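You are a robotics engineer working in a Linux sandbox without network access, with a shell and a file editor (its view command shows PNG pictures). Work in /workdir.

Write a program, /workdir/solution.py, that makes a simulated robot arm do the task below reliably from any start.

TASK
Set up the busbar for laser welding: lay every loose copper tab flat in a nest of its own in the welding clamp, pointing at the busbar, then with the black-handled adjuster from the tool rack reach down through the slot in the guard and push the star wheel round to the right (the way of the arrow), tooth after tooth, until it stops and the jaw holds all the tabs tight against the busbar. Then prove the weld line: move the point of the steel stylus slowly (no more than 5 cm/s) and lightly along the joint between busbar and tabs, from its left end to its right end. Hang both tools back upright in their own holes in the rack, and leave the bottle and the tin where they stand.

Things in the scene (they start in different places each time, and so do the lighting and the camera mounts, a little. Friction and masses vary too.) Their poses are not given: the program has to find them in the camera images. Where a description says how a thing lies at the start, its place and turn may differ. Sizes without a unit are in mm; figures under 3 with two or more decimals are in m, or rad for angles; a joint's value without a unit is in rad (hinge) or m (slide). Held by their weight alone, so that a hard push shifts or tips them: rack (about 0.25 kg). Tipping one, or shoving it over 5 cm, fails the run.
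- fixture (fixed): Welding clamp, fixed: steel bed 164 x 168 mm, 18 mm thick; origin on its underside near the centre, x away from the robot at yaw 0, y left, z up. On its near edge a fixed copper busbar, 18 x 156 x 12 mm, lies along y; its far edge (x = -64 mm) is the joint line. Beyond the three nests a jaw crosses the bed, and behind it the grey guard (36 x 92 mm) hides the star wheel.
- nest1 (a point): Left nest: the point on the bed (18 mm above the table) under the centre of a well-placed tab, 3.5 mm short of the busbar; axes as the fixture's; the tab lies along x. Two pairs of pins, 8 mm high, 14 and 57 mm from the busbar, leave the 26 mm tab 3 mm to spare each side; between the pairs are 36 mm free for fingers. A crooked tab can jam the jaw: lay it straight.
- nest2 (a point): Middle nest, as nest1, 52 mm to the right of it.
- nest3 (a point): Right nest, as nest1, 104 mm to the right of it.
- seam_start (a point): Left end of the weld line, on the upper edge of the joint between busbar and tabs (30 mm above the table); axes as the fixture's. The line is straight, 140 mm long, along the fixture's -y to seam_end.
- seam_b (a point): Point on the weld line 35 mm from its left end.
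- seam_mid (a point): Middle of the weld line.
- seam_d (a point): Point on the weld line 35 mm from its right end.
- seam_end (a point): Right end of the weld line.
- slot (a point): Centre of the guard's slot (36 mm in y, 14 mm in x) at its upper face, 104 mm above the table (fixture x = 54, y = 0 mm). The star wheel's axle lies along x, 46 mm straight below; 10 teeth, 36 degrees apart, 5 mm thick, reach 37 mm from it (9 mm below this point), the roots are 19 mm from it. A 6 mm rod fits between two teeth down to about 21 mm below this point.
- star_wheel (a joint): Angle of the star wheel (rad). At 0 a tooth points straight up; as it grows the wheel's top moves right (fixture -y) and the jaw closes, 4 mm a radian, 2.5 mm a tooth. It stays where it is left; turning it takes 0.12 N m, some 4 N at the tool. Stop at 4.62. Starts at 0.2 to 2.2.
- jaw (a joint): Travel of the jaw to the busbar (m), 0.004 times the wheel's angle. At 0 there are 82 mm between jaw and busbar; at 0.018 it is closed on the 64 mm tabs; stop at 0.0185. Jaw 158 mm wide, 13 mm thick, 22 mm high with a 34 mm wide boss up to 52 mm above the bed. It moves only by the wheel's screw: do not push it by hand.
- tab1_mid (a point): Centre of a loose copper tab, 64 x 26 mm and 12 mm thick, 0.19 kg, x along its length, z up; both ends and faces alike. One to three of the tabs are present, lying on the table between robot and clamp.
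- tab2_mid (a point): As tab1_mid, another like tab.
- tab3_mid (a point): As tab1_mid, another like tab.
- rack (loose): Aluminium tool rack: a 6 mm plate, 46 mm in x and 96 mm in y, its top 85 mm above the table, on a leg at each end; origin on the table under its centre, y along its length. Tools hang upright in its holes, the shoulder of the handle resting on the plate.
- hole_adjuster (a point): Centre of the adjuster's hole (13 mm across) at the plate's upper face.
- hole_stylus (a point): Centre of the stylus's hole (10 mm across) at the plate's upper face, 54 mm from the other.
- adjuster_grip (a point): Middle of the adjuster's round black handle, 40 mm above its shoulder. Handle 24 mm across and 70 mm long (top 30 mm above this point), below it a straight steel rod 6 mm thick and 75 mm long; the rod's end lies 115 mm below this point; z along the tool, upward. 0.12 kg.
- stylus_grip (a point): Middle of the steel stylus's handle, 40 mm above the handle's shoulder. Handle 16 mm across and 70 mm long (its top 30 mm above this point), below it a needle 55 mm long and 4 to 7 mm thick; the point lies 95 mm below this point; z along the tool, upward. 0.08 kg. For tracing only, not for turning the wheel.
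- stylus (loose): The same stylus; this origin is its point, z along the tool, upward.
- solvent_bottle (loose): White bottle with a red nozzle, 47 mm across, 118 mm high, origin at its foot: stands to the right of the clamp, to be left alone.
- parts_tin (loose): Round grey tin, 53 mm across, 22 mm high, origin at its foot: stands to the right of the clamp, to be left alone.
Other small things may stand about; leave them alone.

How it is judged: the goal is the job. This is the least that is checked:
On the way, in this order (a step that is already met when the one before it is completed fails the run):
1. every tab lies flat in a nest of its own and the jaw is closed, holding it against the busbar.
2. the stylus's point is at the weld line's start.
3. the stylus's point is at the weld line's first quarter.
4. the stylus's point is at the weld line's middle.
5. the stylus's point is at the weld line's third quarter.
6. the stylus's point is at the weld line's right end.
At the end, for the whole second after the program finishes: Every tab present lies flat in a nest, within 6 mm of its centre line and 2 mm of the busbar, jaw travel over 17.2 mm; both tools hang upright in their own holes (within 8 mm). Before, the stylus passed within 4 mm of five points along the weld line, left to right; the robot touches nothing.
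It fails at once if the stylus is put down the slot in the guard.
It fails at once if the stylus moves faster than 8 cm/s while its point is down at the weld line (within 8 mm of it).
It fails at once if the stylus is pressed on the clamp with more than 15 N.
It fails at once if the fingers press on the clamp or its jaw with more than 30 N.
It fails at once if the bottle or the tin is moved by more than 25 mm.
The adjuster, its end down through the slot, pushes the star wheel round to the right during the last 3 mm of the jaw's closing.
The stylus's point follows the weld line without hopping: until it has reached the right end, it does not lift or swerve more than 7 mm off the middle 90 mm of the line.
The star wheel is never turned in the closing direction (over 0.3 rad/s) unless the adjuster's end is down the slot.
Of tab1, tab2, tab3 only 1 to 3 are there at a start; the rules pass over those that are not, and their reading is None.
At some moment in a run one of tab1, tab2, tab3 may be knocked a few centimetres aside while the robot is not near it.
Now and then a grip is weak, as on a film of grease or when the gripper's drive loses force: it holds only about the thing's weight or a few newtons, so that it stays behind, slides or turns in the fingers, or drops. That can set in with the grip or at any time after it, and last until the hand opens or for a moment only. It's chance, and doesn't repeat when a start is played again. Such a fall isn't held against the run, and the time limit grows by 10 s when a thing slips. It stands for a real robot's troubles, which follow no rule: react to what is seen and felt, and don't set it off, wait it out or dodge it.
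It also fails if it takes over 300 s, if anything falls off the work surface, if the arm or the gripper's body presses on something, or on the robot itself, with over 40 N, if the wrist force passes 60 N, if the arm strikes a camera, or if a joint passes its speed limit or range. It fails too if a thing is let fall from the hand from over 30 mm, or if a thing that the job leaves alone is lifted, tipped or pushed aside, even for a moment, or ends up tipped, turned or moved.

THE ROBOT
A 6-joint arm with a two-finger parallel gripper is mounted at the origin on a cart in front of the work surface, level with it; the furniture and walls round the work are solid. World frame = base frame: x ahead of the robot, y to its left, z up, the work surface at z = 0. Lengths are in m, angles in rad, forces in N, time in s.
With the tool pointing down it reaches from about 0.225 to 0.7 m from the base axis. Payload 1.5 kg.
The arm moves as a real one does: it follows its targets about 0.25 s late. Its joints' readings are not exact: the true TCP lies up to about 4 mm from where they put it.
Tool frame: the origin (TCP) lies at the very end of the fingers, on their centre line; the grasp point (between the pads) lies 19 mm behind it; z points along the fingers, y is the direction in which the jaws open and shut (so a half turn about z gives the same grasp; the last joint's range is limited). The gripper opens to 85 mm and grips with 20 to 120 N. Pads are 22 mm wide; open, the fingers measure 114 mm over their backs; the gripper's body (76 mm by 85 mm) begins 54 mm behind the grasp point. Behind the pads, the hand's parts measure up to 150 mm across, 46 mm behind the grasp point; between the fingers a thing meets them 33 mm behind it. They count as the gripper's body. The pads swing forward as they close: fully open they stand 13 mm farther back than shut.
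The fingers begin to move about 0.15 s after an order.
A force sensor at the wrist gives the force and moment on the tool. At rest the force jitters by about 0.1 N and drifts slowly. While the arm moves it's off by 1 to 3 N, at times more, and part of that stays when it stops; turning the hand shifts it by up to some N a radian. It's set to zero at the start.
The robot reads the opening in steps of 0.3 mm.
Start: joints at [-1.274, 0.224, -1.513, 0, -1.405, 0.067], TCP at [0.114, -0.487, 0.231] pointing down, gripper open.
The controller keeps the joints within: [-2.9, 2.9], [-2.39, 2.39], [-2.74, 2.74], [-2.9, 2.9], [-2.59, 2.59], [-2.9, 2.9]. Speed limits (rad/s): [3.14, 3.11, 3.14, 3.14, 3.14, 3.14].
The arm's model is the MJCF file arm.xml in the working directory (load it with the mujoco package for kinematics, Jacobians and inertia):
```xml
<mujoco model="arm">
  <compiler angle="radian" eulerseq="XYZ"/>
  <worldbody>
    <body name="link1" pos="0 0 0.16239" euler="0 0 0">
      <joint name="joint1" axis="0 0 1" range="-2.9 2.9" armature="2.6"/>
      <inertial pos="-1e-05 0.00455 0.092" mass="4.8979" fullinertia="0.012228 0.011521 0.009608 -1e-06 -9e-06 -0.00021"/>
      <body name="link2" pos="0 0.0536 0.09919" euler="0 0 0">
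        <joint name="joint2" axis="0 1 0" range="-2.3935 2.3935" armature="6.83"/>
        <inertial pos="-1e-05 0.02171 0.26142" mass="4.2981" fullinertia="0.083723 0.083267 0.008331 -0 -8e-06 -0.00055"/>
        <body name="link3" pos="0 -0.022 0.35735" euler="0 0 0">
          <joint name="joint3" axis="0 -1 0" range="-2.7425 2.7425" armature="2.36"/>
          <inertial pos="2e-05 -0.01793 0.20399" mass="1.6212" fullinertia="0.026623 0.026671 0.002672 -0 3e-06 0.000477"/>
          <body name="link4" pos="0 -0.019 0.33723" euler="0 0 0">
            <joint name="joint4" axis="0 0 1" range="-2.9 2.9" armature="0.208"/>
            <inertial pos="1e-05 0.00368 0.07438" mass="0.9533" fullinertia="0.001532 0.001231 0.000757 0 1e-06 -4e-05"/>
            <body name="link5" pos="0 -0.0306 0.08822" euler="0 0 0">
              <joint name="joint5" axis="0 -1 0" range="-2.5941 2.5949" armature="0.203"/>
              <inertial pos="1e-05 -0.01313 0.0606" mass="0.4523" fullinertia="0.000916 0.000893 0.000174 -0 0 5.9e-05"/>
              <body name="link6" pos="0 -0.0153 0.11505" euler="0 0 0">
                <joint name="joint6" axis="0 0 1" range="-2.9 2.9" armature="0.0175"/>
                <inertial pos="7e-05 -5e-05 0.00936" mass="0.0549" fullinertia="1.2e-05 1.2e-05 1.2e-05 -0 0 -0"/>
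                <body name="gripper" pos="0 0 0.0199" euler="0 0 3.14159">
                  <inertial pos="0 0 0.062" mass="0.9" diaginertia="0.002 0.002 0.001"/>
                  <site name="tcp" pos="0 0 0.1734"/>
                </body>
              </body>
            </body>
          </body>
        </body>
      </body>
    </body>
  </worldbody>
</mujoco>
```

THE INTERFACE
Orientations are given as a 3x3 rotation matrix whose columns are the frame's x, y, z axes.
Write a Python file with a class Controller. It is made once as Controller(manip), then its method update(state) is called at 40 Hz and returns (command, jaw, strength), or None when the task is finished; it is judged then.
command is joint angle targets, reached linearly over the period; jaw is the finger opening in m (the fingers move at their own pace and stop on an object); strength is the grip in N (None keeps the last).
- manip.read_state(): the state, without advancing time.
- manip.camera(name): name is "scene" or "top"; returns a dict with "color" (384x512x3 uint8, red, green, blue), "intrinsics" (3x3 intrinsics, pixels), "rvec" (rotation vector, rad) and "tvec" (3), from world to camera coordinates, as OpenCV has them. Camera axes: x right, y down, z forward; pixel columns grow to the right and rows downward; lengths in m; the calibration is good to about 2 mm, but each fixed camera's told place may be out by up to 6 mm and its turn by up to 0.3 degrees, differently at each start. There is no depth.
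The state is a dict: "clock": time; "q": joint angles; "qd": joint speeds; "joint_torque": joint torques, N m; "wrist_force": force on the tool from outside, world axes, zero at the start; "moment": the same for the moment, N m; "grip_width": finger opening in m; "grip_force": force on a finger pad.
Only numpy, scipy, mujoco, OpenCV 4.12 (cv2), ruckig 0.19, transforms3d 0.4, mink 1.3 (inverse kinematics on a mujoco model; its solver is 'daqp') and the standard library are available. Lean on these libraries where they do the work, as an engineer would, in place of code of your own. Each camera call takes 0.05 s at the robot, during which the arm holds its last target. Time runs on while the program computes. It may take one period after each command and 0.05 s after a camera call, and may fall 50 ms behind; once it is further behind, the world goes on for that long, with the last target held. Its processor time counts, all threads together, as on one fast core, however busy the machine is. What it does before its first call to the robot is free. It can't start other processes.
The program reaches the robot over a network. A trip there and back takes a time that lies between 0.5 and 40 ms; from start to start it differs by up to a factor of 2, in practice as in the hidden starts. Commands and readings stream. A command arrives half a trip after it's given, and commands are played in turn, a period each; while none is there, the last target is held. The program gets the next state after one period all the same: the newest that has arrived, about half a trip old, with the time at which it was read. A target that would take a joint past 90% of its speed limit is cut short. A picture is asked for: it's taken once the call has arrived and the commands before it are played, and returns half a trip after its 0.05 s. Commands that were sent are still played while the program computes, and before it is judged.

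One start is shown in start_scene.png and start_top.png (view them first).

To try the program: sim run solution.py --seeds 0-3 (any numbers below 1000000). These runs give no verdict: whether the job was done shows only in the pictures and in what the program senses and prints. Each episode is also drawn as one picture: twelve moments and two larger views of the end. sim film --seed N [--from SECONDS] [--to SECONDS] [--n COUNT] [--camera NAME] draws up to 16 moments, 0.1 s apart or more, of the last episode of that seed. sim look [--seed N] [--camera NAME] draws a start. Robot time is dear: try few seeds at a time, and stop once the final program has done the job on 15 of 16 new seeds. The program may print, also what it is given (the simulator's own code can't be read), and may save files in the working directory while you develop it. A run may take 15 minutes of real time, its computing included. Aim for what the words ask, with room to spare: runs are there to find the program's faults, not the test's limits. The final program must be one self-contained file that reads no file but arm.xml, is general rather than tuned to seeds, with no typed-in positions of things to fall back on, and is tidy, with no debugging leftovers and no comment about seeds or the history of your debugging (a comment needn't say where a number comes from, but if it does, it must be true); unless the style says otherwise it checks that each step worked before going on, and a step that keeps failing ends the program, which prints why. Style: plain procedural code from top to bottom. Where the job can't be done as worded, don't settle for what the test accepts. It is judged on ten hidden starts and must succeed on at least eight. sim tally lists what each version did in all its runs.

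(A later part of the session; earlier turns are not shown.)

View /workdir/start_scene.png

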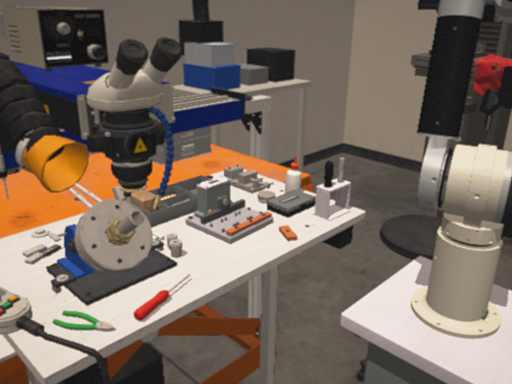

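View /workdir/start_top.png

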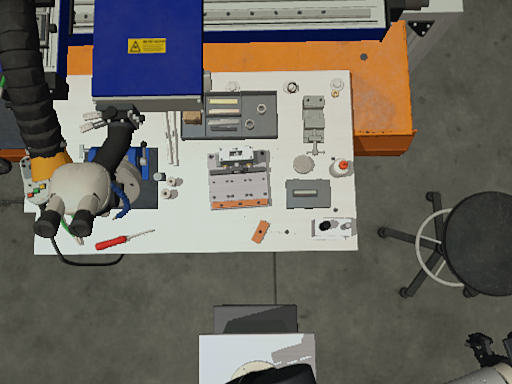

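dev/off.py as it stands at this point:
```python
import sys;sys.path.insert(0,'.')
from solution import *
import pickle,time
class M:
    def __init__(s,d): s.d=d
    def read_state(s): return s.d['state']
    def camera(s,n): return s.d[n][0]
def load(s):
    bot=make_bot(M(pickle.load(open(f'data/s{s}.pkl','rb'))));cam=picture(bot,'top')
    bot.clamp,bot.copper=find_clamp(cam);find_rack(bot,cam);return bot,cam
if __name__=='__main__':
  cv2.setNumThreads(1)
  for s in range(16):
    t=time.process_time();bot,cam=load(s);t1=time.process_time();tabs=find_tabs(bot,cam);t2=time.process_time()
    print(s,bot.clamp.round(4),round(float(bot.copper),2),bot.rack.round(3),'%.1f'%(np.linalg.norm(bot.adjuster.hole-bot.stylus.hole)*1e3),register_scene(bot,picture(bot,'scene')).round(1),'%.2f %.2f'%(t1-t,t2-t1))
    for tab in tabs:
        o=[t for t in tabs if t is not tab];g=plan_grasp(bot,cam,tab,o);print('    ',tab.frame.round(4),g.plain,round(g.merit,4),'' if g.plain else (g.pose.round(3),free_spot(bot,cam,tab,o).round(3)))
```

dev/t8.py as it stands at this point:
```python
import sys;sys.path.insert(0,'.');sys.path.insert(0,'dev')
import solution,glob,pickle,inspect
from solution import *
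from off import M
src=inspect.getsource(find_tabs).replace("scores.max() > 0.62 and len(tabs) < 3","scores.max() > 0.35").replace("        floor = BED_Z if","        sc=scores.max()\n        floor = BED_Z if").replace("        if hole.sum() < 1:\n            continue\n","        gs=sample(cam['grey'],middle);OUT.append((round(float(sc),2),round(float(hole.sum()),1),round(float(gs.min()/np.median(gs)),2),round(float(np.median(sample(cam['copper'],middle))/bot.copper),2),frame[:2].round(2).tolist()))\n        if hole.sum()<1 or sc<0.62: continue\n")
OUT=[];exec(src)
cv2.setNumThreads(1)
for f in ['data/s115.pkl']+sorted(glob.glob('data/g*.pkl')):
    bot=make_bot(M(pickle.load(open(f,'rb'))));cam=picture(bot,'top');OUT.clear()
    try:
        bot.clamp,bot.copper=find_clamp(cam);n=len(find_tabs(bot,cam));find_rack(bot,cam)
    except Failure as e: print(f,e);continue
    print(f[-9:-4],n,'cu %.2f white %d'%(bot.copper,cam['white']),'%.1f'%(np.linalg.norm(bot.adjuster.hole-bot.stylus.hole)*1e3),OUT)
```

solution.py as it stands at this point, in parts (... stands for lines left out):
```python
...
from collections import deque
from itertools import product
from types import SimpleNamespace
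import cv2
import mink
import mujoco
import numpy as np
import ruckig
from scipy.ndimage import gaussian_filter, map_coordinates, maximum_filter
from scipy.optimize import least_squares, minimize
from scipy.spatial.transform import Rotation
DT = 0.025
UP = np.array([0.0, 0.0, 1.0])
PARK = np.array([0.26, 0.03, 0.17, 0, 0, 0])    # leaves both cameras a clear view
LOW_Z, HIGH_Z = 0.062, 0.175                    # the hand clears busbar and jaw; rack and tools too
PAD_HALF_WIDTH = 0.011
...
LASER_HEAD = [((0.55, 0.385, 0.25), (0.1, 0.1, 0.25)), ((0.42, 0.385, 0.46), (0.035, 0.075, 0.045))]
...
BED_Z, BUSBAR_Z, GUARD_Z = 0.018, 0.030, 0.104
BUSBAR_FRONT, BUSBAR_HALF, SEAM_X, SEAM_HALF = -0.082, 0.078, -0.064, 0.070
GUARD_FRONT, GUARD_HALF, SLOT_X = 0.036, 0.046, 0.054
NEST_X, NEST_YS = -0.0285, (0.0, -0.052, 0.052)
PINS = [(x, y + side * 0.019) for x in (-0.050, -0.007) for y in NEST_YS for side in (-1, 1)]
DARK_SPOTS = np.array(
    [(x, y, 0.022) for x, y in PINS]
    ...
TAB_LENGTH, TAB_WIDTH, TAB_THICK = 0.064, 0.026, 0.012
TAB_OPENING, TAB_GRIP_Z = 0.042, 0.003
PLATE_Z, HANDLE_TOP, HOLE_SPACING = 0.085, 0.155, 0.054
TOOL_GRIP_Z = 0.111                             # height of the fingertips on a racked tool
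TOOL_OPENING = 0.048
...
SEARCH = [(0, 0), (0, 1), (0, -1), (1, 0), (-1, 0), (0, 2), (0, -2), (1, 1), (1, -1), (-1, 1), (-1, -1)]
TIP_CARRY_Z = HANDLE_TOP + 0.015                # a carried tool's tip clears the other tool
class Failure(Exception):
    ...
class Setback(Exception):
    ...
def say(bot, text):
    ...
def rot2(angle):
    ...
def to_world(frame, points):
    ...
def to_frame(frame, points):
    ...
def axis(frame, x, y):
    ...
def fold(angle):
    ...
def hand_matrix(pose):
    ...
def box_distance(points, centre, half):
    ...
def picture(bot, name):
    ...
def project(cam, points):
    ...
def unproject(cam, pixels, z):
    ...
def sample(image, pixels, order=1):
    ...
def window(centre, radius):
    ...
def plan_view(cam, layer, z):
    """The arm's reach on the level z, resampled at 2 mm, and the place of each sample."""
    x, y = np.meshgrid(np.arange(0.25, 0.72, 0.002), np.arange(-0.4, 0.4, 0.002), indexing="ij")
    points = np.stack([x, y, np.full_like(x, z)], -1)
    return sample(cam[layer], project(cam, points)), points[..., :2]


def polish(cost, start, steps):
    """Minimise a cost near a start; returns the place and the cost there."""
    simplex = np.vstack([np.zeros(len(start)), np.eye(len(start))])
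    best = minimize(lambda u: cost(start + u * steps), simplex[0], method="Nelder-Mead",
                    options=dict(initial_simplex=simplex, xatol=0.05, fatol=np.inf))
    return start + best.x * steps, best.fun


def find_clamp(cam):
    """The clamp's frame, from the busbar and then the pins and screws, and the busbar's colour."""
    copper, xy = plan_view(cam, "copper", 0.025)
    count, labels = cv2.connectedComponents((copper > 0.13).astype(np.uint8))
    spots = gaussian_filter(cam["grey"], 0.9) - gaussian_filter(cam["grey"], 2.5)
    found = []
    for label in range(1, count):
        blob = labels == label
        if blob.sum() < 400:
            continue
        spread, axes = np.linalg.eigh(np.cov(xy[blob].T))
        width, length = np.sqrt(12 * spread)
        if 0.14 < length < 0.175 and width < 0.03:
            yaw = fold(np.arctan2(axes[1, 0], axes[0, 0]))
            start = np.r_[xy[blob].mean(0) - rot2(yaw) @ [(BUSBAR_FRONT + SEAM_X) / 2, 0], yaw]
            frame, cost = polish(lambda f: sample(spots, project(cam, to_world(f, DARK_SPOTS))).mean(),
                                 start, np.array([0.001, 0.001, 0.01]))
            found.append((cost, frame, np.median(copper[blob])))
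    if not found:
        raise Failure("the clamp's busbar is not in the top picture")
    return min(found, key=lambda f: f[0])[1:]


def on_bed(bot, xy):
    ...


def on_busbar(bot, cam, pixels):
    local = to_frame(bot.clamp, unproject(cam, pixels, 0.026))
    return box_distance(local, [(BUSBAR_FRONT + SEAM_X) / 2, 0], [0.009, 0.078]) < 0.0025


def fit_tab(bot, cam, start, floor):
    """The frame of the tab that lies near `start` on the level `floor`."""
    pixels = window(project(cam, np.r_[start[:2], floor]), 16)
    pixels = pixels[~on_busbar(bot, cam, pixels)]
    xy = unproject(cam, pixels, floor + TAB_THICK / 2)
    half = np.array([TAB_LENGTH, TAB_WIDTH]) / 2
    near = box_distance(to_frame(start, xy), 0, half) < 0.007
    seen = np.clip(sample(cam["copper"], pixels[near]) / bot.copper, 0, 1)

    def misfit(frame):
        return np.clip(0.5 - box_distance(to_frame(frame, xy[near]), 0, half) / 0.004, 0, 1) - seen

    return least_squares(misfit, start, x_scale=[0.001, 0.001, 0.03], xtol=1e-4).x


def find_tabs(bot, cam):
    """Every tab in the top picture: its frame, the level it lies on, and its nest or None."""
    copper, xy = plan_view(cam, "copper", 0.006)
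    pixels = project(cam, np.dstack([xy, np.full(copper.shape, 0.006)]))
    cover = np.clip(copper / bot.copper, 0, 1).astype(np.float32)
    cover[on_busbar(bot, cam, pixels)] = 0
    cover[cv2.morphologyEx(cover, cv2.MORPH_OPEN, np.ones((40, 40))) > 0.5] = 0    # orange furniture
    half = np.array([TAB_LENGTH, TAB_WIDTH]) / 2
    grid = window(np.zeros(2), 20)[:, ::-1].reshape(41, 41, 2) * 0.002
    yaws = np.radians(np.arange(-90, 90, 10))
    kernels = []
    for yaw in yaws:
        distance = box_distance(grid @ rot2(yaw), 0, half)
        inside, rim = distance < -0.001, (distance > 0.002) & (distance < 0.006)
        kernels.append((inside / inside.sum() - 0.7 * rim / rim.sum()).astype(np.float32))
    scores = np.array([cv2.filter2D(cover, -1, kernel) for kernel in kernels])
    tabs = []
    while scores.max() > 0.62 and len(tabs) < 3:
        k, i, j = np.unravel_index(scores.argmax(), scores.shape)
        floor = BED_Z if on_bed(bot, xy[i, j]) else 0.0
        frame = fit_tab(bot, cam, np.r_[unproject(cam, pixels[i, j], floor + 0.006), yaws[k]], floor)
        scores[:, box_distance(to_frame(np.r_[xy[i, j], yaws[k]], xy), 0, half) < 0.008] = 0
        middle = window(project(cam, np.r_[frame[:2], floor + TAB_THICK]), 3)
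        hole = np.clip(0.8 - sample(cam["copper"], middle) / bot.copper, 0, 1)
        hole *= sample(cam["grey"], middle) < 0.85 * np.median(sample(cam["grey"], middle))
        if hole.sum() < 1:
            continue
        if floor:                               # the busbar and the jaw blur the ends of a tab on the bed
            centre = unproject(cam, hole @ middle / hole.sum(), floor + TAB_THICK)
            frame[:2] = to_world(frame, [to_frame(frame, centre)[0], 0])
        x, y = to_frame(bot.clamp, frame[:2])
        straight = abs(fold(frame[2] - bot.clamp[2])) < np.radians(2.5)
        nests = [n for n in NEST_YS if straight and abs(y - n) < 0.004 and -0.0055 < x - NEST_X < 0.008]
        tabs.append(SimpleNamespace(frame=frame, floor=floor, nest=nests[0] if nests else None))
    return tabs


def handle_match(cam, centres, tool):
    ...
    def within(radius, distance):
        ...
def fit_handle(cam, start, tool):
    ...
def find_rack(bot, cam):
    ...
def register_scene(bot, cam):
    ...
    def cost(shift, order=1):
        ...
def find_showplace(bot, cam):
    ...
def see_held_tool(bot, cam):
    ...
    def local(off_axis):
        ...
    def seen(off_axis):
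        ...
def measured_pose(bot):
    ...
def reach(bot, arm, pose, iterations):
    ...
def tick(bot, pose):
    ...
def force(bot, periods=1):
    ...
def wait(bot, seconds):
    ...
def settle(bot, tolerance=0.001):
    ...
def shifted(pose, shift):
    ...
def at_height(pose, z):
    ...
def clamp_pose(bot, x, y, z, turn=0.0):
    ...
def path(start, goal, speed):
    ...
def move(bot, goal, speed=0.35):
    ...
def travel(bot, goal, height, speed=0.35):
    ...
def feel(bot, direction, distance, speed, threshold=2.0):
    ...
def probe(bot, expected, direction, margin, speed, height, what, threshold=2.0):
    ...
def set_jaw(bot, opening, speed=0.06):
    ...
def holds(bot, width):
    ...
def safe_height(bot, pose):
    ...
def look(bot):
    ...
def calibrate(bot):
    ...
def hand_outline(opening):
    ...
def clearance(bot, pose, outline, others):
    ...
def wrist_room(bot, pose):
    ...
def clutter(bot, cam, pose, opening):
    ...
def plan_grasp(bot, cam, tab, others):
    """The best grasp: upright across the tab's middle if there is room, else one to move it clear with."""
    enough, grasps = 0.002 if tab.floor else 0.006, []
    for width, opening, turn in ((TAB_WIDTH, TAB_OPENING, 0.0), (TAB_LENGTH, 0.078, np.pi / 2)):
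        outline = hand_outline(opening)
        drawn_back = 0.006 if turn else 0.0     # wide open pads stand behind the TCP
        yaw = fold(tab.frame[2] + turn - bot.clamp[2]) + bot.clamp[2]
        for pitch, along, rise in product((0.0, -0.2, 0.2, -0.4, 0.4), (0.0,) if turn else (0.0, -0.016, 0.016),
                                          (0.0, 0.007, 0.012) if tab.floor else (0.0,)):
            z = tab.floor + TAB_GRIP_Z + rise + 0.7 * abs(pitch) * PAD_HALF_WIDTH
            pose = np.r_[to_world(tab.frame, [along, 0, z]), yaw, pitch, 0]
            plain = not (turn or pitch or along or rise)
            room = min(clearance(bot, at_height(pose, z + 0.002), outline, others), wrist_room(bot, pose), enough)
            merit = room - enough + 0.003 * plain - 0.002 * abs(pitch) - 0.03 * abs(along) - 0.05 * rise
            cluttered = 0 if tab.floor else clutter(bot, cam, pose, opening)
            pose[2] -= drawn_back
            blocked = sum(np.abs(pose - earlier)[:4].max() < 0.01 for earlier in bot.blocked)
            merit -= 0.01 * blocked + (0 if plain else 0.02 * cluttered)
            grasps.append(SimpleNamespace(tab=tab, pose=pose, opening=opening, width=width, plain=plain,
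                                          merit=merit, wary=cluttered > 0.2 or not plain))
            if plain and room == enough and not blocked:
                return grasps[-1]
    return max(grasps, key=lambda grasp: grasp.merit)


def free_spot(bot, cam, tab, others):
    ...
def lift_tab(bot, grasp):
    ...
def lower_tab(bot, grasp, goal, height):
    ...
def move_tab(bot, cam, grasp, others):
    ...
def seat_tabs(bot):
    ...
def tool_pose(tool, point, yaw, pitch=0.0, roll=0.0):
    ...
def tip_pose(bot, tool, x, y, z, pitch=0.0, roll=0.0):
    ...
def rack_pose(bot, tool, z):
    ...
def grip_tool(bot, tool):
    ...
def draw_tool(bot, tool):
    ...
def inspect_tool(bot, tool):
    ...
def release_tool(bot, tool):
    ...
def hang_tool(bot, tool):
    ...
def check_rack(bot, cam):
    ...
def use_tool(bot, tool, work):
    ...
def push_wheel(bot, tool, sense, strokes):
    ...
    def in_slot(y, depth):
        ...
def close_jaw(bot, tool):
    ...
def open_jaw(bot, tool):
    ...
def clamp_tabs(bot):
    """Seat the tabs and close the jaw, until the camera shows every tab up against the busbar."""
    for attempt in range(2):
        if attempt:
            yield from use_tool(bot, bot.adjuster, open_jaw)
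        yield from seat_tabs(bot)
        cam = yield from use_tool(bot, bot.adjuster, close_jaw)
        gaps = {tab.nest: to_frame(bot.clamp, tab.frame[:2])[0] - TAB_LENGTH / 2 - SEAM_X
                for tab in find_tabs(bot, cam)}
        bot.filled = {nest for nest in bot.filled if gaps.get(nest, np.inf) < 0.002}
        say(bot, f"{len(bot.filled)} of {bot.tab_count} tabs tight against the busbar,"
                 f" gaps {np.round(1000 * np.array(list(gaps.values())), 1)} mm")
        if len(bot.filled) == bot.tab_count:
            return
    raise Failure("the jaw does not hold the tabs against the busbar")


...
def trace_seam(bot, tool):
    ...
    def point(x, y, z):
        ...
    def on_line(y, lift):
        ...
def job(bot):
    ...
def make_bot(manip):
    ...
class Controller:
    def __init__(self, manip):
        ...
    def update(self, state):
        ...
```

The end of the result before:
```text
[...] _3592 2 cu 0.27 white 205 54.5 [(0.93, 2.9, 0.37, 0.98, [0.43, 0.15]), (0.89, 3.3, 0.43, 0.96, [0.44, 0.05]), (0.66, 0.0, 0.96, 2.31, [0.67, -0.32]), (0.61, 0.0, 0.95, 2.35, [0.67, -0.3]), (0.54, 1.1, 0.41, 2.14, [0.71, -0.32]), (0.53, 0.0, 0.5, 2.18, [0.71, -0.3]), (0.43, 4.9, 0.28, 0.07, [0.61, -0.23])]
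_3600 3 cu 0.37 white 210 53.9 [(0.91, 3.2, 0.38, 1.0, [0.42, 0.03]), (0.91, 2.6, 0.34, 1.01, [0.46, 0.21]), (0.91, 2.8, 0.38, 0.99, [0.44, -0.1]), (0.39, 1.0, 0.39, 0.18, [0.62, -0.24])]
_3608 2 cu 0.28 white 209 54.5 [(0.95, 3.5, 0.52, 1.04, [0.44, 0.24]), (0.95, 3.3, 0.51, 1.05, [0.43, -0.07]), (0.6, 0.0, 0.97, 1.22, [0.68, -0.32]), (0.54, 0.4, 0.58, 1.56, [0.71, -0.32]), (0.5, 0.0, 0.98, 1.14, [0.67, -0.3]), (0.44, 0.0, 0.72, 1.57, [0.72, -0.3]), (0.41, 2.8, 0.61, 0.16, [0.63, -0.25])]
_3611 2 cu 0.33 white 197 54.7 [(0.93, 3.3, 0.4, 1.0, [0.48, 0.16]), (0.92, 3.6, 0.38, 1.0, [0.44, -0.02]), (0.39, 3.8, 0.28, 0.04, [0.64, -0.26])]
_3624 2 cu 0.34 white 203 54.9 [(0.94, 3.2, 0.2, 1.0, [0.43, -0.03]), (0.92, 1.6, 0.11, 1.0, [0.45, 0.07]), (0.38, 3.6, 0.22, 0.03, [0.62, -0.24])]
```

```bash
cd /workdir && cat > /tmp/e.py <<'EOF'
exec(open('dev/ed.py').read())
rep('''    count, labels = cv2.connectedComponents((copper > 0.13).astype(np.uint8))
    spots = gaussian_filter(cam["grey"], 0.9) - gaussian_filter(cam["grey"], 2.5)
    found = []
    for label in range(1, count):
        blob = labels == label
        if blob.sum() < 400:
            continue
        spread, axes = np.linalg.eigh(np.cov(xy[blob].T))
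''','''    spots = gaussian_filter(cam["grey"], 0.9) - gaussian_filter(cam["grey"], 2.5)
    found = []
    for blob in blobs(copper > 0.13, 400) + blobs(copper > 0.08, 400):      # glare pales the copper
        spread, axes = np.linalg.eigh(np.cov(xy[blob].T))
''')
rep('''def polish(cost''','''def blobs(mask, least):
    """The connected parts of a mask that have at least this many samples."""
    _, labels, stats, _ = cv2.connectedComponentsWithStats(mask.astype(np.uint8))
    return [labels == label for label in np.nonzero(stats[:, cv2.CC_STAT_AREA] >= least)[0] if label]


def polish(cost''')
repfn('fit_tab','''
def fit_tab(bot, cam, start, floor):
    """The frame and the colour of the tab that lies near `start` on the level `floor`."""
    pixels = window(project(cam, np.r_[start[:2], floor]), 16)
    pixels = pixels[~on_busbar(bot, cam, pixels)]
    xy = unproject(cam, pixels, floor + TAB_THICK / 2)
    half = np.array([TAB_LENGTH, TAB_WIDTH]) / 2
    distance, copper = box_distance(to_frame(start, xy), 0, half), sample(cam["copper"], pixels)
    near, colour = distance < 0.007, np.median(copper[distance < -0.003])
    seen = np.clip(copper[near] / colour, 0, 1)

    def misfit(frame):
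        return np.clip(0.5 - box_distance(to_frame(frame, xy[near]), 0, half) / 0.004, 0, 1) - seen

    return least_squares(misfit, start, x_scale=[0.001, 0.001, 0.03], xtol=1e-4).x, colour
''')
rep('''    cover = np.clip(copper / bot.copper, 0, 1).astype(np.float32)
    cover[on_busbar(bot, cam, pixels)] = 0
    cover[cv2.morphologyEx(cover, cv2.MORPH_OPEN, np.ones((40, 40))) > 0.5] = 0    # orange furniture
''','''    cover = np.clip((copper / bot.copper - 0.15) / 0.4, 0, 1).astype(np.float32)    # glare pales a tab
    cover[on_busbar(bot, cam, pixels)] = 0
    for blob in blobs(cover > 0.5, 100):
        if blob[-1].any():                      # orange furniture, which runs on out of reach
            cover[blob] = 0
''')
rep("        frame = fit_tab(bot, cam, np.r_[unproject(cam, pixels[i, j], floor + 0.006), yaws[k]], floor)\n",
    "        frame, colour = fit_tab(bot, cam, np.r_[unproject(cam, pixels[i, j], floor + 0.006), yaws[k]], floor)\n")
rep('sample(cam["copper"], middle) / bot.copper, 0, 1)','sample(cam["copper"], middle) / colour, 0, 1)')
rep('''        for pitch, along, rise in product((0.0, -0.2, 0.2, -0.4, 0.4), (0.0,) if turn else (0.0, -0.016, 0.016),
                                          (0.0, 0.007, 0.012) if tab.floor else (0.0,)):
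''','''        shifts, rises = (0.0, -0.016, 0.016), (0.0,)
        if tab.floor:                           # fit the fingers between the pins or, failing that, above them
            shifts, rises = shifts + (-0.008, 0.008), (0.0, 0.007, 0.012)
        for pitch, along, rise in product((0.0, -0.2, 0.2, -0.4, 0.4), (0.0,) if turn else shifts, rises):
''')
rep("- 0.03 * abs(along) - 0.05 * rise","- 0.03 * abs(along) - 0.15 * rise")
rep("gaps.get(nest, np.inf) < 0.002}","gaps.get(nest, np.inf) < 0.0025}     # about a pixel")
save()
EOF
python /tmp/e.py; awk 'length>115{print FILENAME": "FNR": "length}' solution.py
cat > dev/t8.py <<'EOF'
import sys;sys.path.insert(0,'.');sys.path.insert(0,'dev')
import solution,glob,pickle,inspect,v5
from solution import *
from off import M
src=inspect.getsource(find_tabs).replace("scores.max() > 0.62 and len(tabs) < 3","scores.max() > 0.4").replace("        floor = BED_Z if","        sc=scores.max()\n        floor = BED_Z if").replace("        if hole.sum() < 1:\n            continue\n","        OUT.append((round(float(sc),2),round(float(hole.sum()),1),frame[:2].round(2).tolist()))\n        if hole.sum()<1 or sc<0.62: continue\n")
OUT=[];exec(src)
cv2.setNumThreads(1)
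for f in sorted(glob.glob('data/s*.pkl'))+sorted(glob.glob('data/g*.pkl')):
    bot=make_bot(M(pickle.load(open(f,'rb'))));cam=picture(bot,'top');OUT.clear()
    bot.clamp,bot.copper=find_clamp(cam);T=find_tabs(bot,cam)
    c5,cu=v5.find_clamp(cam);T5=v5.find_tabs(bot,cam)
    d=max([min(np.linalg.norm(a.frame[:2]-b.frame[:2]) for b in T) for a in T5])
    print(f[-9:-4],len(T),len(T5),'dclamp',np.round((bot.clamp-c5)*[1e3,1e3,57.3],2),'cu %.2f %.2f dtab %.1f'%(bot.copper,cu,d*1e3),OUT)
EOF
python dev/t8.py
```

```text
ta/s0 3 3 dclamp [ 0.01  0.03 -0.  ] cu 0.33 0.33 dtab 0.0 [(0.98, 3.2, [0.43, -0.05]), (0.97, 2.9, [0.42, 0.17]), (0.97, 2.9, [0.43, 0.06])]
ta/s1 3 3 dclamp [-0.01  0.    0.01] cu 0.34 0.35 dtab 0.0 [(0.99, 2.0, [0.42, 0.03]), (0.98, 2.9, [0.42, -0.03]), (0.97, 2.3, [0.41, 0.19])]
a/s10 1 1 dclamp [0. 0. 0.] cu 0.28 0.28 dtab 0.0 [(0.97, 2.8, [0.41, 0.12]), (0.4, 2.1, [0.63, -0.24])]
a/s11 3 3 dclamp [ 0.    0.01 -0.01] cu 0.33 0.34 dtab 0.0 [(0.99, 2.6, [0.41, -0.03]), (0.98, 3.2, [0.42, 0.06]), (0.98, 2.3, [0.46, 0.19])]
/s115 3 2 dclamp [ 0.01 -0.02  0.  ] cu 0.28 0.28 dtab 0.0 [(0.95, 2.9, [0.43, -0.09]), (0.95, 4.3, [0.44, 0.15]), (0.94, 3.3, [0.43, -0.01]), (0.42, 2.6, [0.63, -0.24])]
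a/s12 3 3 dclamp [0. 0. 0.] cu 0.34 0.34 dtab 0.0 [(0.98, 2.2, [0.44, 0.23]), (0.98, 2.5, [0.42, -0.07]), (0.98, 2.5, [0.43, 0.05]), (0.4, 0.6, [0.6, -0.25])]
a/s13 3 3 dclamp [0. 0. 0.] cu 0.29 0.29 dtab 0.0 [(0.98, 3.3, [0.44, 0.05]), (0.98, 3.3, [0.45, 0.14]), (0.97, 3.4, [0.44, -0.04])]
a/s14 1 1 dclamp [0. 0. 0.] cu 0.33 0.33 dtab 0.0 [(0.96, 3.5, [0.42, 0.02]), (0.41, 0.5, [0.6, -0.24])]
a/s15 2 2 dclamp [0. 0. 0.] cu 0.24 0.24 dtab 0.0 [(0.98, 3.8, [0.42, 0.11]), (0.97, 3.6, [0.43, -0.03])]
ta/s2 1 1 dclamp [0. 0. 0.] cu 0.36 0.36 dtab 0.0 [(0.98, 2.6, [0.45, 0.2])]
ta/s3 1 1 dclamp [0. 0. 0.] cu 0.32 0.32 dtab 0.0 [(0.98, 3.4, [0.45, 0.16]), (0.41, 0.8, [0.62, -0.26])]
ta/s4 3 3 dclamp [0. 0. 0.] cu 0.30 0.30 dtab 0.0 [(0.98, 2.6, [0.44, 0.22]), (0.98, 2.6, [0.42, -0.1]), (0.97, 1.7, [0.42, 0.04]), (0.47, 1.4, [0.61, -0.24])]
ta/s5 3 3 dclamp [-0.05 -0.    0.  ] cu 0.32 0.32 dtab 0.0 [(0.99, 2.4, [0.43, 0.05]), (0.97, 2.2, [0.42, -0.03]), (0.97, 2.3, [0.42, 0.14]), (0.46, 1.6, [0.61, -0.23])]
ta/s6 1 1 dclamp [0.03 0.01 0.01] cu 0.23 0.23 dtab 0.0 [(0.99, 3.0, [0.52, 0.17])]
ta/s7 3 3 dclamp [0.   0.03 0.  ] cu 0.37 0.38 dtab 0.0 [(0.97, 3.6, [0.43, -0.03]), (0.97, 3.0, [0.42, 0.24]), (0.95, 2.8, [0.43, 0.07]), (0.4, 0.3, [0.62, -0.26])]
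ta/s8 3 3 dclamp [0. 0. 0.] cu 0.33 0.33 dtab 0.0 [(0.99, 1.8, [0.42, 0.07]), (0.98, 2.1, [0.42, -0.1]), (0.97, 2.0, [0.42, 0.17]), (0.5, 0.0, [0.62, -0.23])]
ta/s9 1 1 dclamp [ 0.03 -0.01 -0.01] cu 0.33 0.33 dtab 0.0 [(0.99, 2.4, [0.43, 0.12]), (0.41, 0.3, [0.61, -0.25])]
_3255 1 1 dclamp [0. 0. 0.] cu 0.34 0.34 dtab 0.0 [(0.98, 2.0, [0.42, 0.04])]
_3250 3 3 dclamp [ 0.05 -0.01 -0.01] cu 0.33 0.34 dtab 0.0 [(0.98, 3.2, [0.43, -0.01]), (0.97, 2.6, [0.42, 0.18]), (0.96, 1.8, [0.43, 0.08]), (0.44, 2.6, [0.61, -0.24])]
_3253 1 1 dclamp [0. 0. 0.] cu 0.33 0.33 dtab 0.0 [(0.95, 2.6, [0.42, -0.08])]
_3251 2 2 dclamp [0.01 0.01 0.  ] cu 0.34 0.34 dtab 0.0 [(0.99, 1.9, [0.45, 0.24]), (0.98, 2.7, [0.43, -0.04])]
_3283 1 1 dclamp [-0.02 -0.08  0.06] cu 0.34 0.34 dtab 0.0 [(0.97, 2.3, [0.45, 0.02])]
_3286 2 2 dclamp [-0.15  0.01 -0.  ] cu 0.36 0.36 dtab 0.0 [(0.99, 1.7, [0.51, 0.17]), (0.99, 3.2, [0.45, -0.0])]
_3289 2 2 dclamp [-0.03 -0.01  0.02] cu 0.27 0.27 dtab 0.0 [(0.96, 3.0, [0.43, 0.01]), (0.96, 3.4, [0.48, 0.17])]
_3292 1 1 dclamp [0. 0. 0.] cu 0.34 0.34 dtab 0.0 [(0.97, 1.8, [0.45, 0.21]), (0.41, 0.0, [0.65, -0.28])]
_3315 3 3 dclamp [0. 0. 0.] cu 0.32 0.32 dtab 0.0 [(0.99, 2.1, [0.42, 0.07]), (0.98, 2.1, [0.43, -0.03]), (0.98, 2.5, [0.43, 0.2]), (0.4, 0.0, [0.68, -0.26])]
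_3321 3 3 dclamp [0.   0.11 0.01] cu 0.35 0.35 dtab 0.0 [(0.99, 2.3, [0.42, 0.23]), (0.97, 2.7, [0.44, -0.01]), (0.97, 3.0, [0.45, 0.11]), (0.45, 0.1, [0.61, -0.25])]
_3318 2 2 dclamp [0. 0. 0.] cu 0.29 0.29 dtab 0.0 [(0.98, 3.7, [0.43, -0.0]), (0.98, 3.4, [0.42, 0.23])]
_3329 3 3 dclamp [ 0.   -0.02 -0.01] cu 0.34 0.34 dtab 0.1 [(0.99, 2.0, [0.43, -0.06]), (0.98, 3.2, [0.42, 0.24]), (0.96, 2.6, [0.43, 0.02]), (0.4, 0.0, [0.63, -0.25])]
_3342 1 1 dclamp [0. 0. 0.] cu 0.29 0.29 dtab 0.0 [(0.97, 3.2, [0.42, 0.23])]
_3351 1 1 dclamp [-0.03  0.02 -0.02] cu 0.28 0.28 dtab 0.0 [(0.98, 3.4, [0.46, 0.26])]
_3354 1 1 dclamp [-0.03  0.02 -0.01] cu 0.25 0.25 dtab 0.0 [(0.96, 3.4, [0.46, -0.03])]
_3362 1 1 dclamp [0. 0. 0.] cu 0.34 0.34 dtab 0.0 [(0.98, 3.2, [0.46, 0.23]), (0.4, 0.0, [0.61, -0.22])]
_3375 3 3 dclamp [0. 0. 0.] cu 0.37 0.37 dtab 0.0 [(0.99, 2.5, [0.44, 0.08]), (0.98, 3.2, [0.42, 0.21]), (0.97, 2.7, [0.42, -0.0])]
_3383 1 1 dclamp [0. 0. 0.] cu 0.32 0.32 dtab 0.0 [(0.98, 2.4, [0.42, -0.05])]
_3386 3 3 dclamp [ 0.11 -0.02  0.02] cu 0.37 0.38 dtab 0.0 [(0.99, 1.8, [0.43, 0.05]), (0.98, 1.9, [0.42, 0.21]), (0.98, 1.5, [0.43, -0.1])]
_3389 1 1 dclamp [ 0.02  0.   -0.01] cu 0.24 0.25 dtab 0.0 [(0.94, 4.1, [0.43, -0.02]), (0.44, 3.2, [0.61, -0.23])]
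_3407 3 3 dclamp [0.04 0.01 0.02] cu 0.27 0.27 dtab 0.0 [(0.99, 2.8, [0.42, 0.1]), (0.97, 3.0, [0.44, -0.01]), (0.96, 3.0, [0.41, 0.18]), (0.4, 0.0, [0.61, -0.25])]
_3415 1 1 dclamp [0. 0. 0.] cu 0.28 0.28 dtab 0.0 [(0.98, 3.3, [0.43, 0.14])]
_3418 1 1 dclamp [-0.    0.02  0.02] cu 0.27 0.27 dtab 0.0 [(0.98, 3.2, [0.53, 0.19]), (0.41, 0.0, [0.64, -0.26])]
_3431 2 2 dclamp [0. 0. 0.] cu 0.34 0.34 dtab 0.0 [(0.99, 2.1, [0.45, -0.04]), (0.97, 2.9, [0.42, 0.18])]
_3440 2 2 dclamp [ 0.01  0.   -0.  ] cu 0.29 0.29 dtab 0.0 [(0.98, 3.8, [0.42, -0.06]), (0.98, 3.9, [0.49, -0.01])]
_3443 2 2 dclamp [-0.03 -0.05 -0.07] cu 0.32 0.32 dtab 0.1 [(0.99, 2.7, [0.55, 0.17]), (0.98, 2.7, [0.44, 0.1]), (0.42, 3.1, [0.66, -0.24])]
_3456 3 3 dclamp [0. 0. 0.] cu 0.32 0.32 dtab 0.0 [(0.98, 3.5, [0.45, -0.04]), (0.97, 4.0, [0.45, 0.17]), (0.96, 3.0, [0.44, 0.07]), (0.42, 0.0, [0.65, -0.26])]
_3464 3 3 dclamp [-0.01 -0.    0.  ] cu 0.27 0.27 dtab 0.0 [(0.98, 3.2, [0.42, -0.08]), (0.97, 3.3, [0.42, 0.08]), (0.96, 3.5, [0.47, 0.18])]
_3467 2 2 dclamp [-0.01 -0.03  0.02] cu 0.30 0.30 dtab 0.0 [(0.99, 2.8, [0.44, 0.19]), (0.98, 3.2, [0.43, -0.05]), (0.4, 0.0, [0.61, -0.25])]
_3475 2 2 dclamp [0. 0. 0.] cu 0.29 0.29 dtab 0.0 [(0.99, 2.9, [0.41, 0.13]), (0.98, 2.7, [0.42, -0.07])]
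_3488 3 3 dclamp [0. 0. 0.] cu 0.33 0.33 dtab 0.0 [(0.99, 2.1, [0.43, 0.08]), (0.99, 2.5, [0.43, -0.01]), (0.98, 2.9, [0.42, 0.17]), (0.4, 0.0, [0.63, -0.24])]
_3491 3 3 dclamp [-0.    0.03  0.01] cu 0.27 0.28 dtab 0.0 [(0.99, 2.8, [0.43, 0.03]), (0.98, 3.2, [0.42, 0.15]), (0.96, 2.7, [0.46, -0.09])]
_3504 1 1 dclamp [-0.01  0.08  0.03] cu 0.34 0.34 dtab 0.0 [(0.97, 2.9, [0.43, -0.02]), (0.44, 1.6, [0.62, -0.25])]
_3512 1 1 dclamp [-0.02  0.03 -0.02] cu 0.34 0.34 dtab 0.0 [(0.98, 2.8, [0.42, -0.05]), (0.4, 0.3, [0.64, -0.25])]
_3520 3 3 dclamp [0. 0. 0.] cu 0.35 0.35 dtab 0.0 [(0.99, 2.8, [0.42, 0.18]), (0.98, 2.6, [0.43, 0.05]), (0.95, 2.4, [0.43, -0.08])]
_3528 2 2 dclamp [0. 0. 0.] cu 0.30 0.30 dtab 0.0 [(0.98, 3.5, [0.43, 0.08]), (0.96, 3.2, [0.44, -0.03]), (0.41, 0.0, [0.63, -0.24])]
_3544 1 1 dclamp [ 0.04  0.02 -0.  ] cu 0.32 0.33 dtab 0.0 [(0.99, 2.5, [0.42, 0.23])]
_3536 1 1 dclamp [-0.01 -0.01 -0.01] cu 0.29 0.29 dtab 0.0 [(0.98, 1.9, [0.42, 0.01]), (0.47, 0.0, [0.63, -0.23])]
_3547 1 1 dclamp [0. 0. 0.] cu 0.35 0.35 dtab 0.0 [(0.96, 2.4, [0.45, 0.24]), (0.4, 0.6, [0.6, -0.24])]
_3560 2 2 dclamp [0. 0. 0.] cu 0.34 0.34 dtab 0.0 [(0.99, 2.7, [0.42, -0.09]), (0.99, 1.9, [0.54, 0.17]), (0.45, 2.3, [0.66, -0.25])]
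_3568 1 1 dclamp [0. 0. 0.] cu 0.33 0.33 dtab 0.0 [(0.99, 2.1, [0.43, -0.04])]
_3576 3 3 dclamp [0. 0. 0.] cu 0.35 0.35 dtab 0.0 [(0.98, 2.1, [0.44, -0.07]), (0.97, 2.5, [0.42, 0.26]), (0.97, 2.9, [0.47, 0.15])]
_3579 2 2 dclamp [0.05 0.02 0.05] cu 0.32 0.32 dtab 0.0 [(0.99, 2.7, [0.53, -0.01]), (0.96, 2.8, [0.43, -0.05]), (0.4, 1.4, [0.62, -0.26])]
_3592 2 2 dclamp [0.08 0.03 0.04] cu 0.26 0.27 dtab 0.0 [(0.99, 2.8, [0.43, 0.15]), (0.96, 3.2, [0.44, 0.05]), (0.43, 2.7, [0.61, -0.22])]
_3600 3 3 dclamp [0. 0. 0.] cu 0.37 0.37 dtab 0.0 [(0.97, 2.7, [0.46, 0.21]), (0.96, 3.2, [0.42, 0.03]), (0.96, 2.8, [0.44, -0.1]), (0.4, 0.0, [0.62, -0.24])]
_3608 2 2 dclamp [-0.02  0.   -0.01] cu 0.28 0.28 dtab 0.0 [(0.98, 3.6, [0.44, 0.24]), (0.98, 3.5, [0.43, -0.07]), (0.43, 1.6, [0.63, -0.25])]
_3611 2 2 dclamp [0. 0. 0.] cu 0.33 0.33 dtab 0.0 [(0.97, 3.3, [0.48, 0.16]), (0.96, 3.6, [0.44, -0.02])]
_3624 2 2 dclamp [0.03 0.03 0.04] cu 0.34 0.34 dtab 0.0 [(0.98, 3.2, [0.43, -0.03]), (0.97, 1.6, [0.45, 0.07])]
```

```bash
cd /workdir && cat > dev/t9.py <<'EOF'
import sys;sys.path.insert(0,'.');sys.path.insert(0,'dev')
import solution,glob,pickle,v5,time
from solution import *
from off import M
cv2.setNumThreads(1)
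st=pickle.load(open('data/s0.pkl','rb'))['state'];n=0;worst=0;T0=0
for f in sorted(glob.glob('data/r*.pkl')):
    L,P,I=pickle.load(open(f,'rb'))
    for t,name,pose,tcp,c in P:
        if name!='top': continue
        bot=make_bot(M({'top':[c],'state':st}));cam=picture(bot,'top');bot.clamp,bot.copper,bot.rack=I['clamp'],I['copper'],I['rack']
        a=time.process_time();T=find_tabs(bot,cam);T0=max(T0,time.process_time()-a);T5=v5.find_tabs(bot,cam);n+=1
        d=max([0]+[min([1]+[np.linalg.norm(a.frame[:2]-b.frame[:2]) for b in T]) for a in T5])
        if len(T)!=len(T5) or d>0.0005 or sorted(str(x.nest) for x in T)!=sorted(str(x.nest) for x in T5):
            print(f,round(t),len(T),len(T5),round(d*1e3,1),[x.nest for x in T],[x.nest for x in T5])
        for tab in T:
            if tab.floor and tab.nest is None:
                o=[x for x in T if x is not tab];g=plan_grasp(bot,cam,tab,o);g5=v5.plan_grasp(bot,cam,tab,o)
                print('  bed',f[-12:-4],round(t),np.round(to_frame(bot.clamp,tab.frame[:2])*1e3),round(np.degrees(fold(tab.frame[2]-bot.clamp[2]))),'new',np.round(to_frame(bot.clamp,g.pose[:3])*1e3),g.pose[4],g.plain,round(g.merit,4),'old',np.round(to_frame(bot.clamp,g5.pose[:3])*1e3),g5.pose[4])
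print(n,'pictures',T0)
for f in sorted(glob.glob('data/g*.pkl')):
    bot=make_bot(M(pickle.load(open(f,'rb'))));cam=picture(bot,'top');bot.clamp,bot.copper=find_clamp(cam);find_rack(bot,cam);T=find_tabs(bot,cam)
    out=[]
    for tab in T:
        o=[x for x in T if x is not tab];g=plan_grasp(bot,cam,tab,o)
        if not g.plain or g.merit<0.002: out.append((g.plain,round(float(g.merit),4),free_spot(bot,cam,tab,o).round(2).tolist()))
    print(f[-9:-4],bot.clamp.round(2),bot.rack.round(2),register_scene(bot,picture(bot,'scene')).round(1),'leftnest room %.0f'%(1e3*wrist_room(bot,clamp_pose(bot,NEST_X,0.052,0.021))),out)
EOF
python dev/t9.py
```

```text
  bed r717_097 56 [-18.   3.] 0 new [-26.   3.  21.] 0.0 False -0.0002 old [-18.   3.  28.] 0.0
  bed r936_276 36 [-38.  23.] 34 new [-25.  32.  24.] -0.4 False -0.0013 old [-38.  23.  33.] 0.0
  bed r936_276 64 [-25. -19.] 71 new [-25. -19.  22.] 0.0 False -0.001 old [-25. -19.  22.] 0.0
  bed r936_276 75 [-29. -28.] 71 new [-29. -28.  21.] 0.0 True -0.0009 old [-29. -28.  22.] 0.0
28 pictures 0.6484104990000001
_3255 [ 0.58  0.11 -0.06] [ 0.43 -0.08 -0.04] [ 0.6 -4.2] leftnest room 6 []
_3250 [ 0.58  0.04 -0.07] [ 0.43 -0.21 -0.07] [-3.  -2.8] leftnest room 72 []
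_3253 [0.54 0.1  0.03] [ 0.43 -0.2   0.02] [ 1.1 -1.2] leftnest room 18 []
_3251 [0.52 0.09 0.05] [ 0.43 -0.2   0.22] [-0.9  1.7] leftnest room 24 []
_3283 [ 0.59  0.05 -0.07] [ 0.43 -0.2  -0.13] [2. 3.] leftnest room 63 []
_3286 [ 0.59  0.02 -0.07] [ 0.43 -0.21 -0.23] [ 0.3 -1. ] leftnest room 91 [(False, -0.0004, [0.48, 0.15])]
_3289 [ 0.56  0.04 -0.04] [ 0.43 -0.22  0.21] [0.4 1.4] leftnest room 77 [(False, -0.0004, [0.45, 0.19])]
_3292 [0.48 0.07 0.02] [ 0.42 -0.18 -0.12] [ 1.2 -3.1] leftnest room 48 []
_3315 [0.58 0.04 0.01] [ 0.44 -0.19  0.27] [-0.4 -1.5] leftnest room 71 []
_3321 [0.59 0.03 0.03] [ 0.42 -0.18 -0.02] [-3.6  1.6] leftnest room 91 []
_3318 [ 0.56  0.1  -0.12] [ 0.42 -0.15  0.14] [-3.2  1.1] leftnest room 17 []
_3329 [0.58 0.09 0.03] [ 0.42 -0.18  0.05] [-1.1 -0.6] leftnest room 26 [(True, 0.001, [0.45, -0.06])]
_3342 [0.48 0.06 0.06] [ 0.44 -0.22  0.08] [2.9 0.2] leftnest room 59 []
_3351 [ 0.55  0.04 -0.02] [ 0.43 -0.18 -0.23] [ 0.8 -0.9] leftnest room 78 [(False, -0.0006, [0.43, 0.24])]
_3354 [0.58 0.04 0.09] [ 0.43 -0.21 -0.27] [-1.6  0.6] leftnest room 75 [(False, 0.0, [0.44, -0.03])]
_3362 [0.55 0.07 0.08] [ 0.42 -0.21  0.07] [ 0.1 -1.2] leftnest room 50 [(False, -0.0004, [0.43, 0.23])]
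_3375 [0.59 0.06 0.02] [ 0.43 -0.18 -0.  ] [ 2.  -2.1] leftnest room 60 []
_3383 [0.54 0.1  0.04] [ 0.43 -0.17  0.13] [0.5 0.8] leftnest room 19 []
_3386 [0.59 0.1  0.03] [ 0.42 -0.21 -0.24] [-3.9 -0.2] leftnest room 12 [(False, -0.0004, [0.43, -0.07])]
_3389 [0.58 0.1  0.13] [ 0.42 -0.18 -0.19] [-0.2  1.8] leftnest room 18 []
_3407 [0.59 0.02 0.1 ] [ 0.43 -0.2   0.3 ] [ 1.  -1.3] leftnest room 98 []
_3415 [0.58 0.03 0.03] [ 0.42 -0.16 -0.17] [-0.5 -5. ] leftnest room 89 []
_3418 [0.56 0.04 0.1 ] [ 0.43 -0.17  0.03] [-1.6 -0.3] leftnest room 74 [(False, -0.0004, [0.45, 0.19])]
_3431 [ 0.57  0.09 -0.04] [ 0.43 -0.19  0.11] [ 3.8 -0.1] leftnest room 21 []
_3440 [ 0.49  0.12 -0.09] [ 0.42 -0.2   0.26] [-2.7  0.1] leftnest room 3 []
_3443 [ 0.58  0.04 -0.07] [ 0.43 -0.16  0.14] [1.9 0.1] leftnest room 77 [(False, -0.0004, [0.45, 0.19])]
_3456 [0.59 0.05 0.08] [ 0.44 -0.22 -0.25] [ 2.8 -0.2] leftnest room 72 []
_3464 [ 0.57  0.03 -0.03] [ 0.43 -0.21  0.28] [-2.2  0.1] leftnest room 81 [(False, -0.0004, [0.44, 0.18])]
_3467 [ 0.59  0.08 -0.05] [ 0.43 -0.21  0.28] [-0.9  0.4] leftnest room 29 []
_3475 [ 0.56  0.04 -0.05] [ 0.43 -0.21 -0.09] [-0.4 -3.2] leftnest room 75 []
_3488 [0.57 0.04 0.12] [ 0.43 -0.18  0.25] [ 0.7 -1.2] leftnest room 77 []
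_3491 [ 0.59  0.05 -0.02] [ 0.44 -0.21 -0.21] [0.8 1.3] leftnest room 61 []
_3504 [ 0.58  0.06 -0.05] [ 0.42 -0.2  -0.08] [-2.4 -0.9] leftnest room 58 []
_3512 [ 0.52  0.07 -0.01] [ 0.42 -0.22 -0.08] [ 1.2 -3.8] leftnest room 45 []
_3520 [ 0.59  0.09 -0.05] [ 0.43 -0.19 -0.17] [-2.7  1. ] leftnest room 25 [(False, -0.0008, [0.43, -0.06])]
_3528 [ 0.57  0.03 -0.09] [ 0.45 -0.21 -0.08] [2.2 2. ] leftnest room 83 [(True, 0.0013, [0.42, -0.03])]
_3544 [0.52 0.06 0.06] [ 0.43 -0.17 -0.15] [-1.6 -2.4] leftnest room 53 []
_3536 [0.57 0.04 0.06] [ 0.43 -0.19  0.06] [-1.5 -0.1] leftnest room 78 []
_3547 [0.52 0.07 0.02] [ 0.41 -0.22 -0.1 ] [-4.9 -3.2] leftnest room 43 []
_3560 [ 0.59  0.02 -0.03] [ 0.44 -0.23 -0.25] [0.1 0.4] leftnest room 97 [(False, -0.0004, [0.47, 0.14])]
_3568 [ 0.51  0.09 -0.02] [ 0.42 -0.17  0.13] [-3.5 -0.3] leftnest room 25 []
_3576 [ 0.58  0.02 -0.02] [ 0.42 -0.2   0.  ] [ 1.7 -1.7] leftnest room 90 []
_3579 [ 0.58  0.11 -0.08] [ 0.42 -0.18  0.09] [ 0.9 -1.4] leftnest room 1 []
_3592 [0.58 0.1  0.11] [ 0.43 -0.22  0.17] [ 1.7 -0.4] leftnest room 15 []
_3600 [0.58 0.03 0.04] [ 0.43 -0.22 -0.2 ] [0.5 1.8] leftnest room 86 [(False, -0.0004, [0.43, 0.19])]
_3608 [ 0.58  0.03 -0.09] [ 0.43 -0.2  -0.13] [-0.1 -1.8] leftnest room 78 []
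_3611 [0.58 0.03 0.05] [ 0.44 -0.21  0.28] [ 1.5 -0.7] leftnest room 92 []
_3624 [0.58 0.04 0.01] [ 0.42 -0.21  0.15] [ 0.3 -1.8] leftnest room 78 []
```

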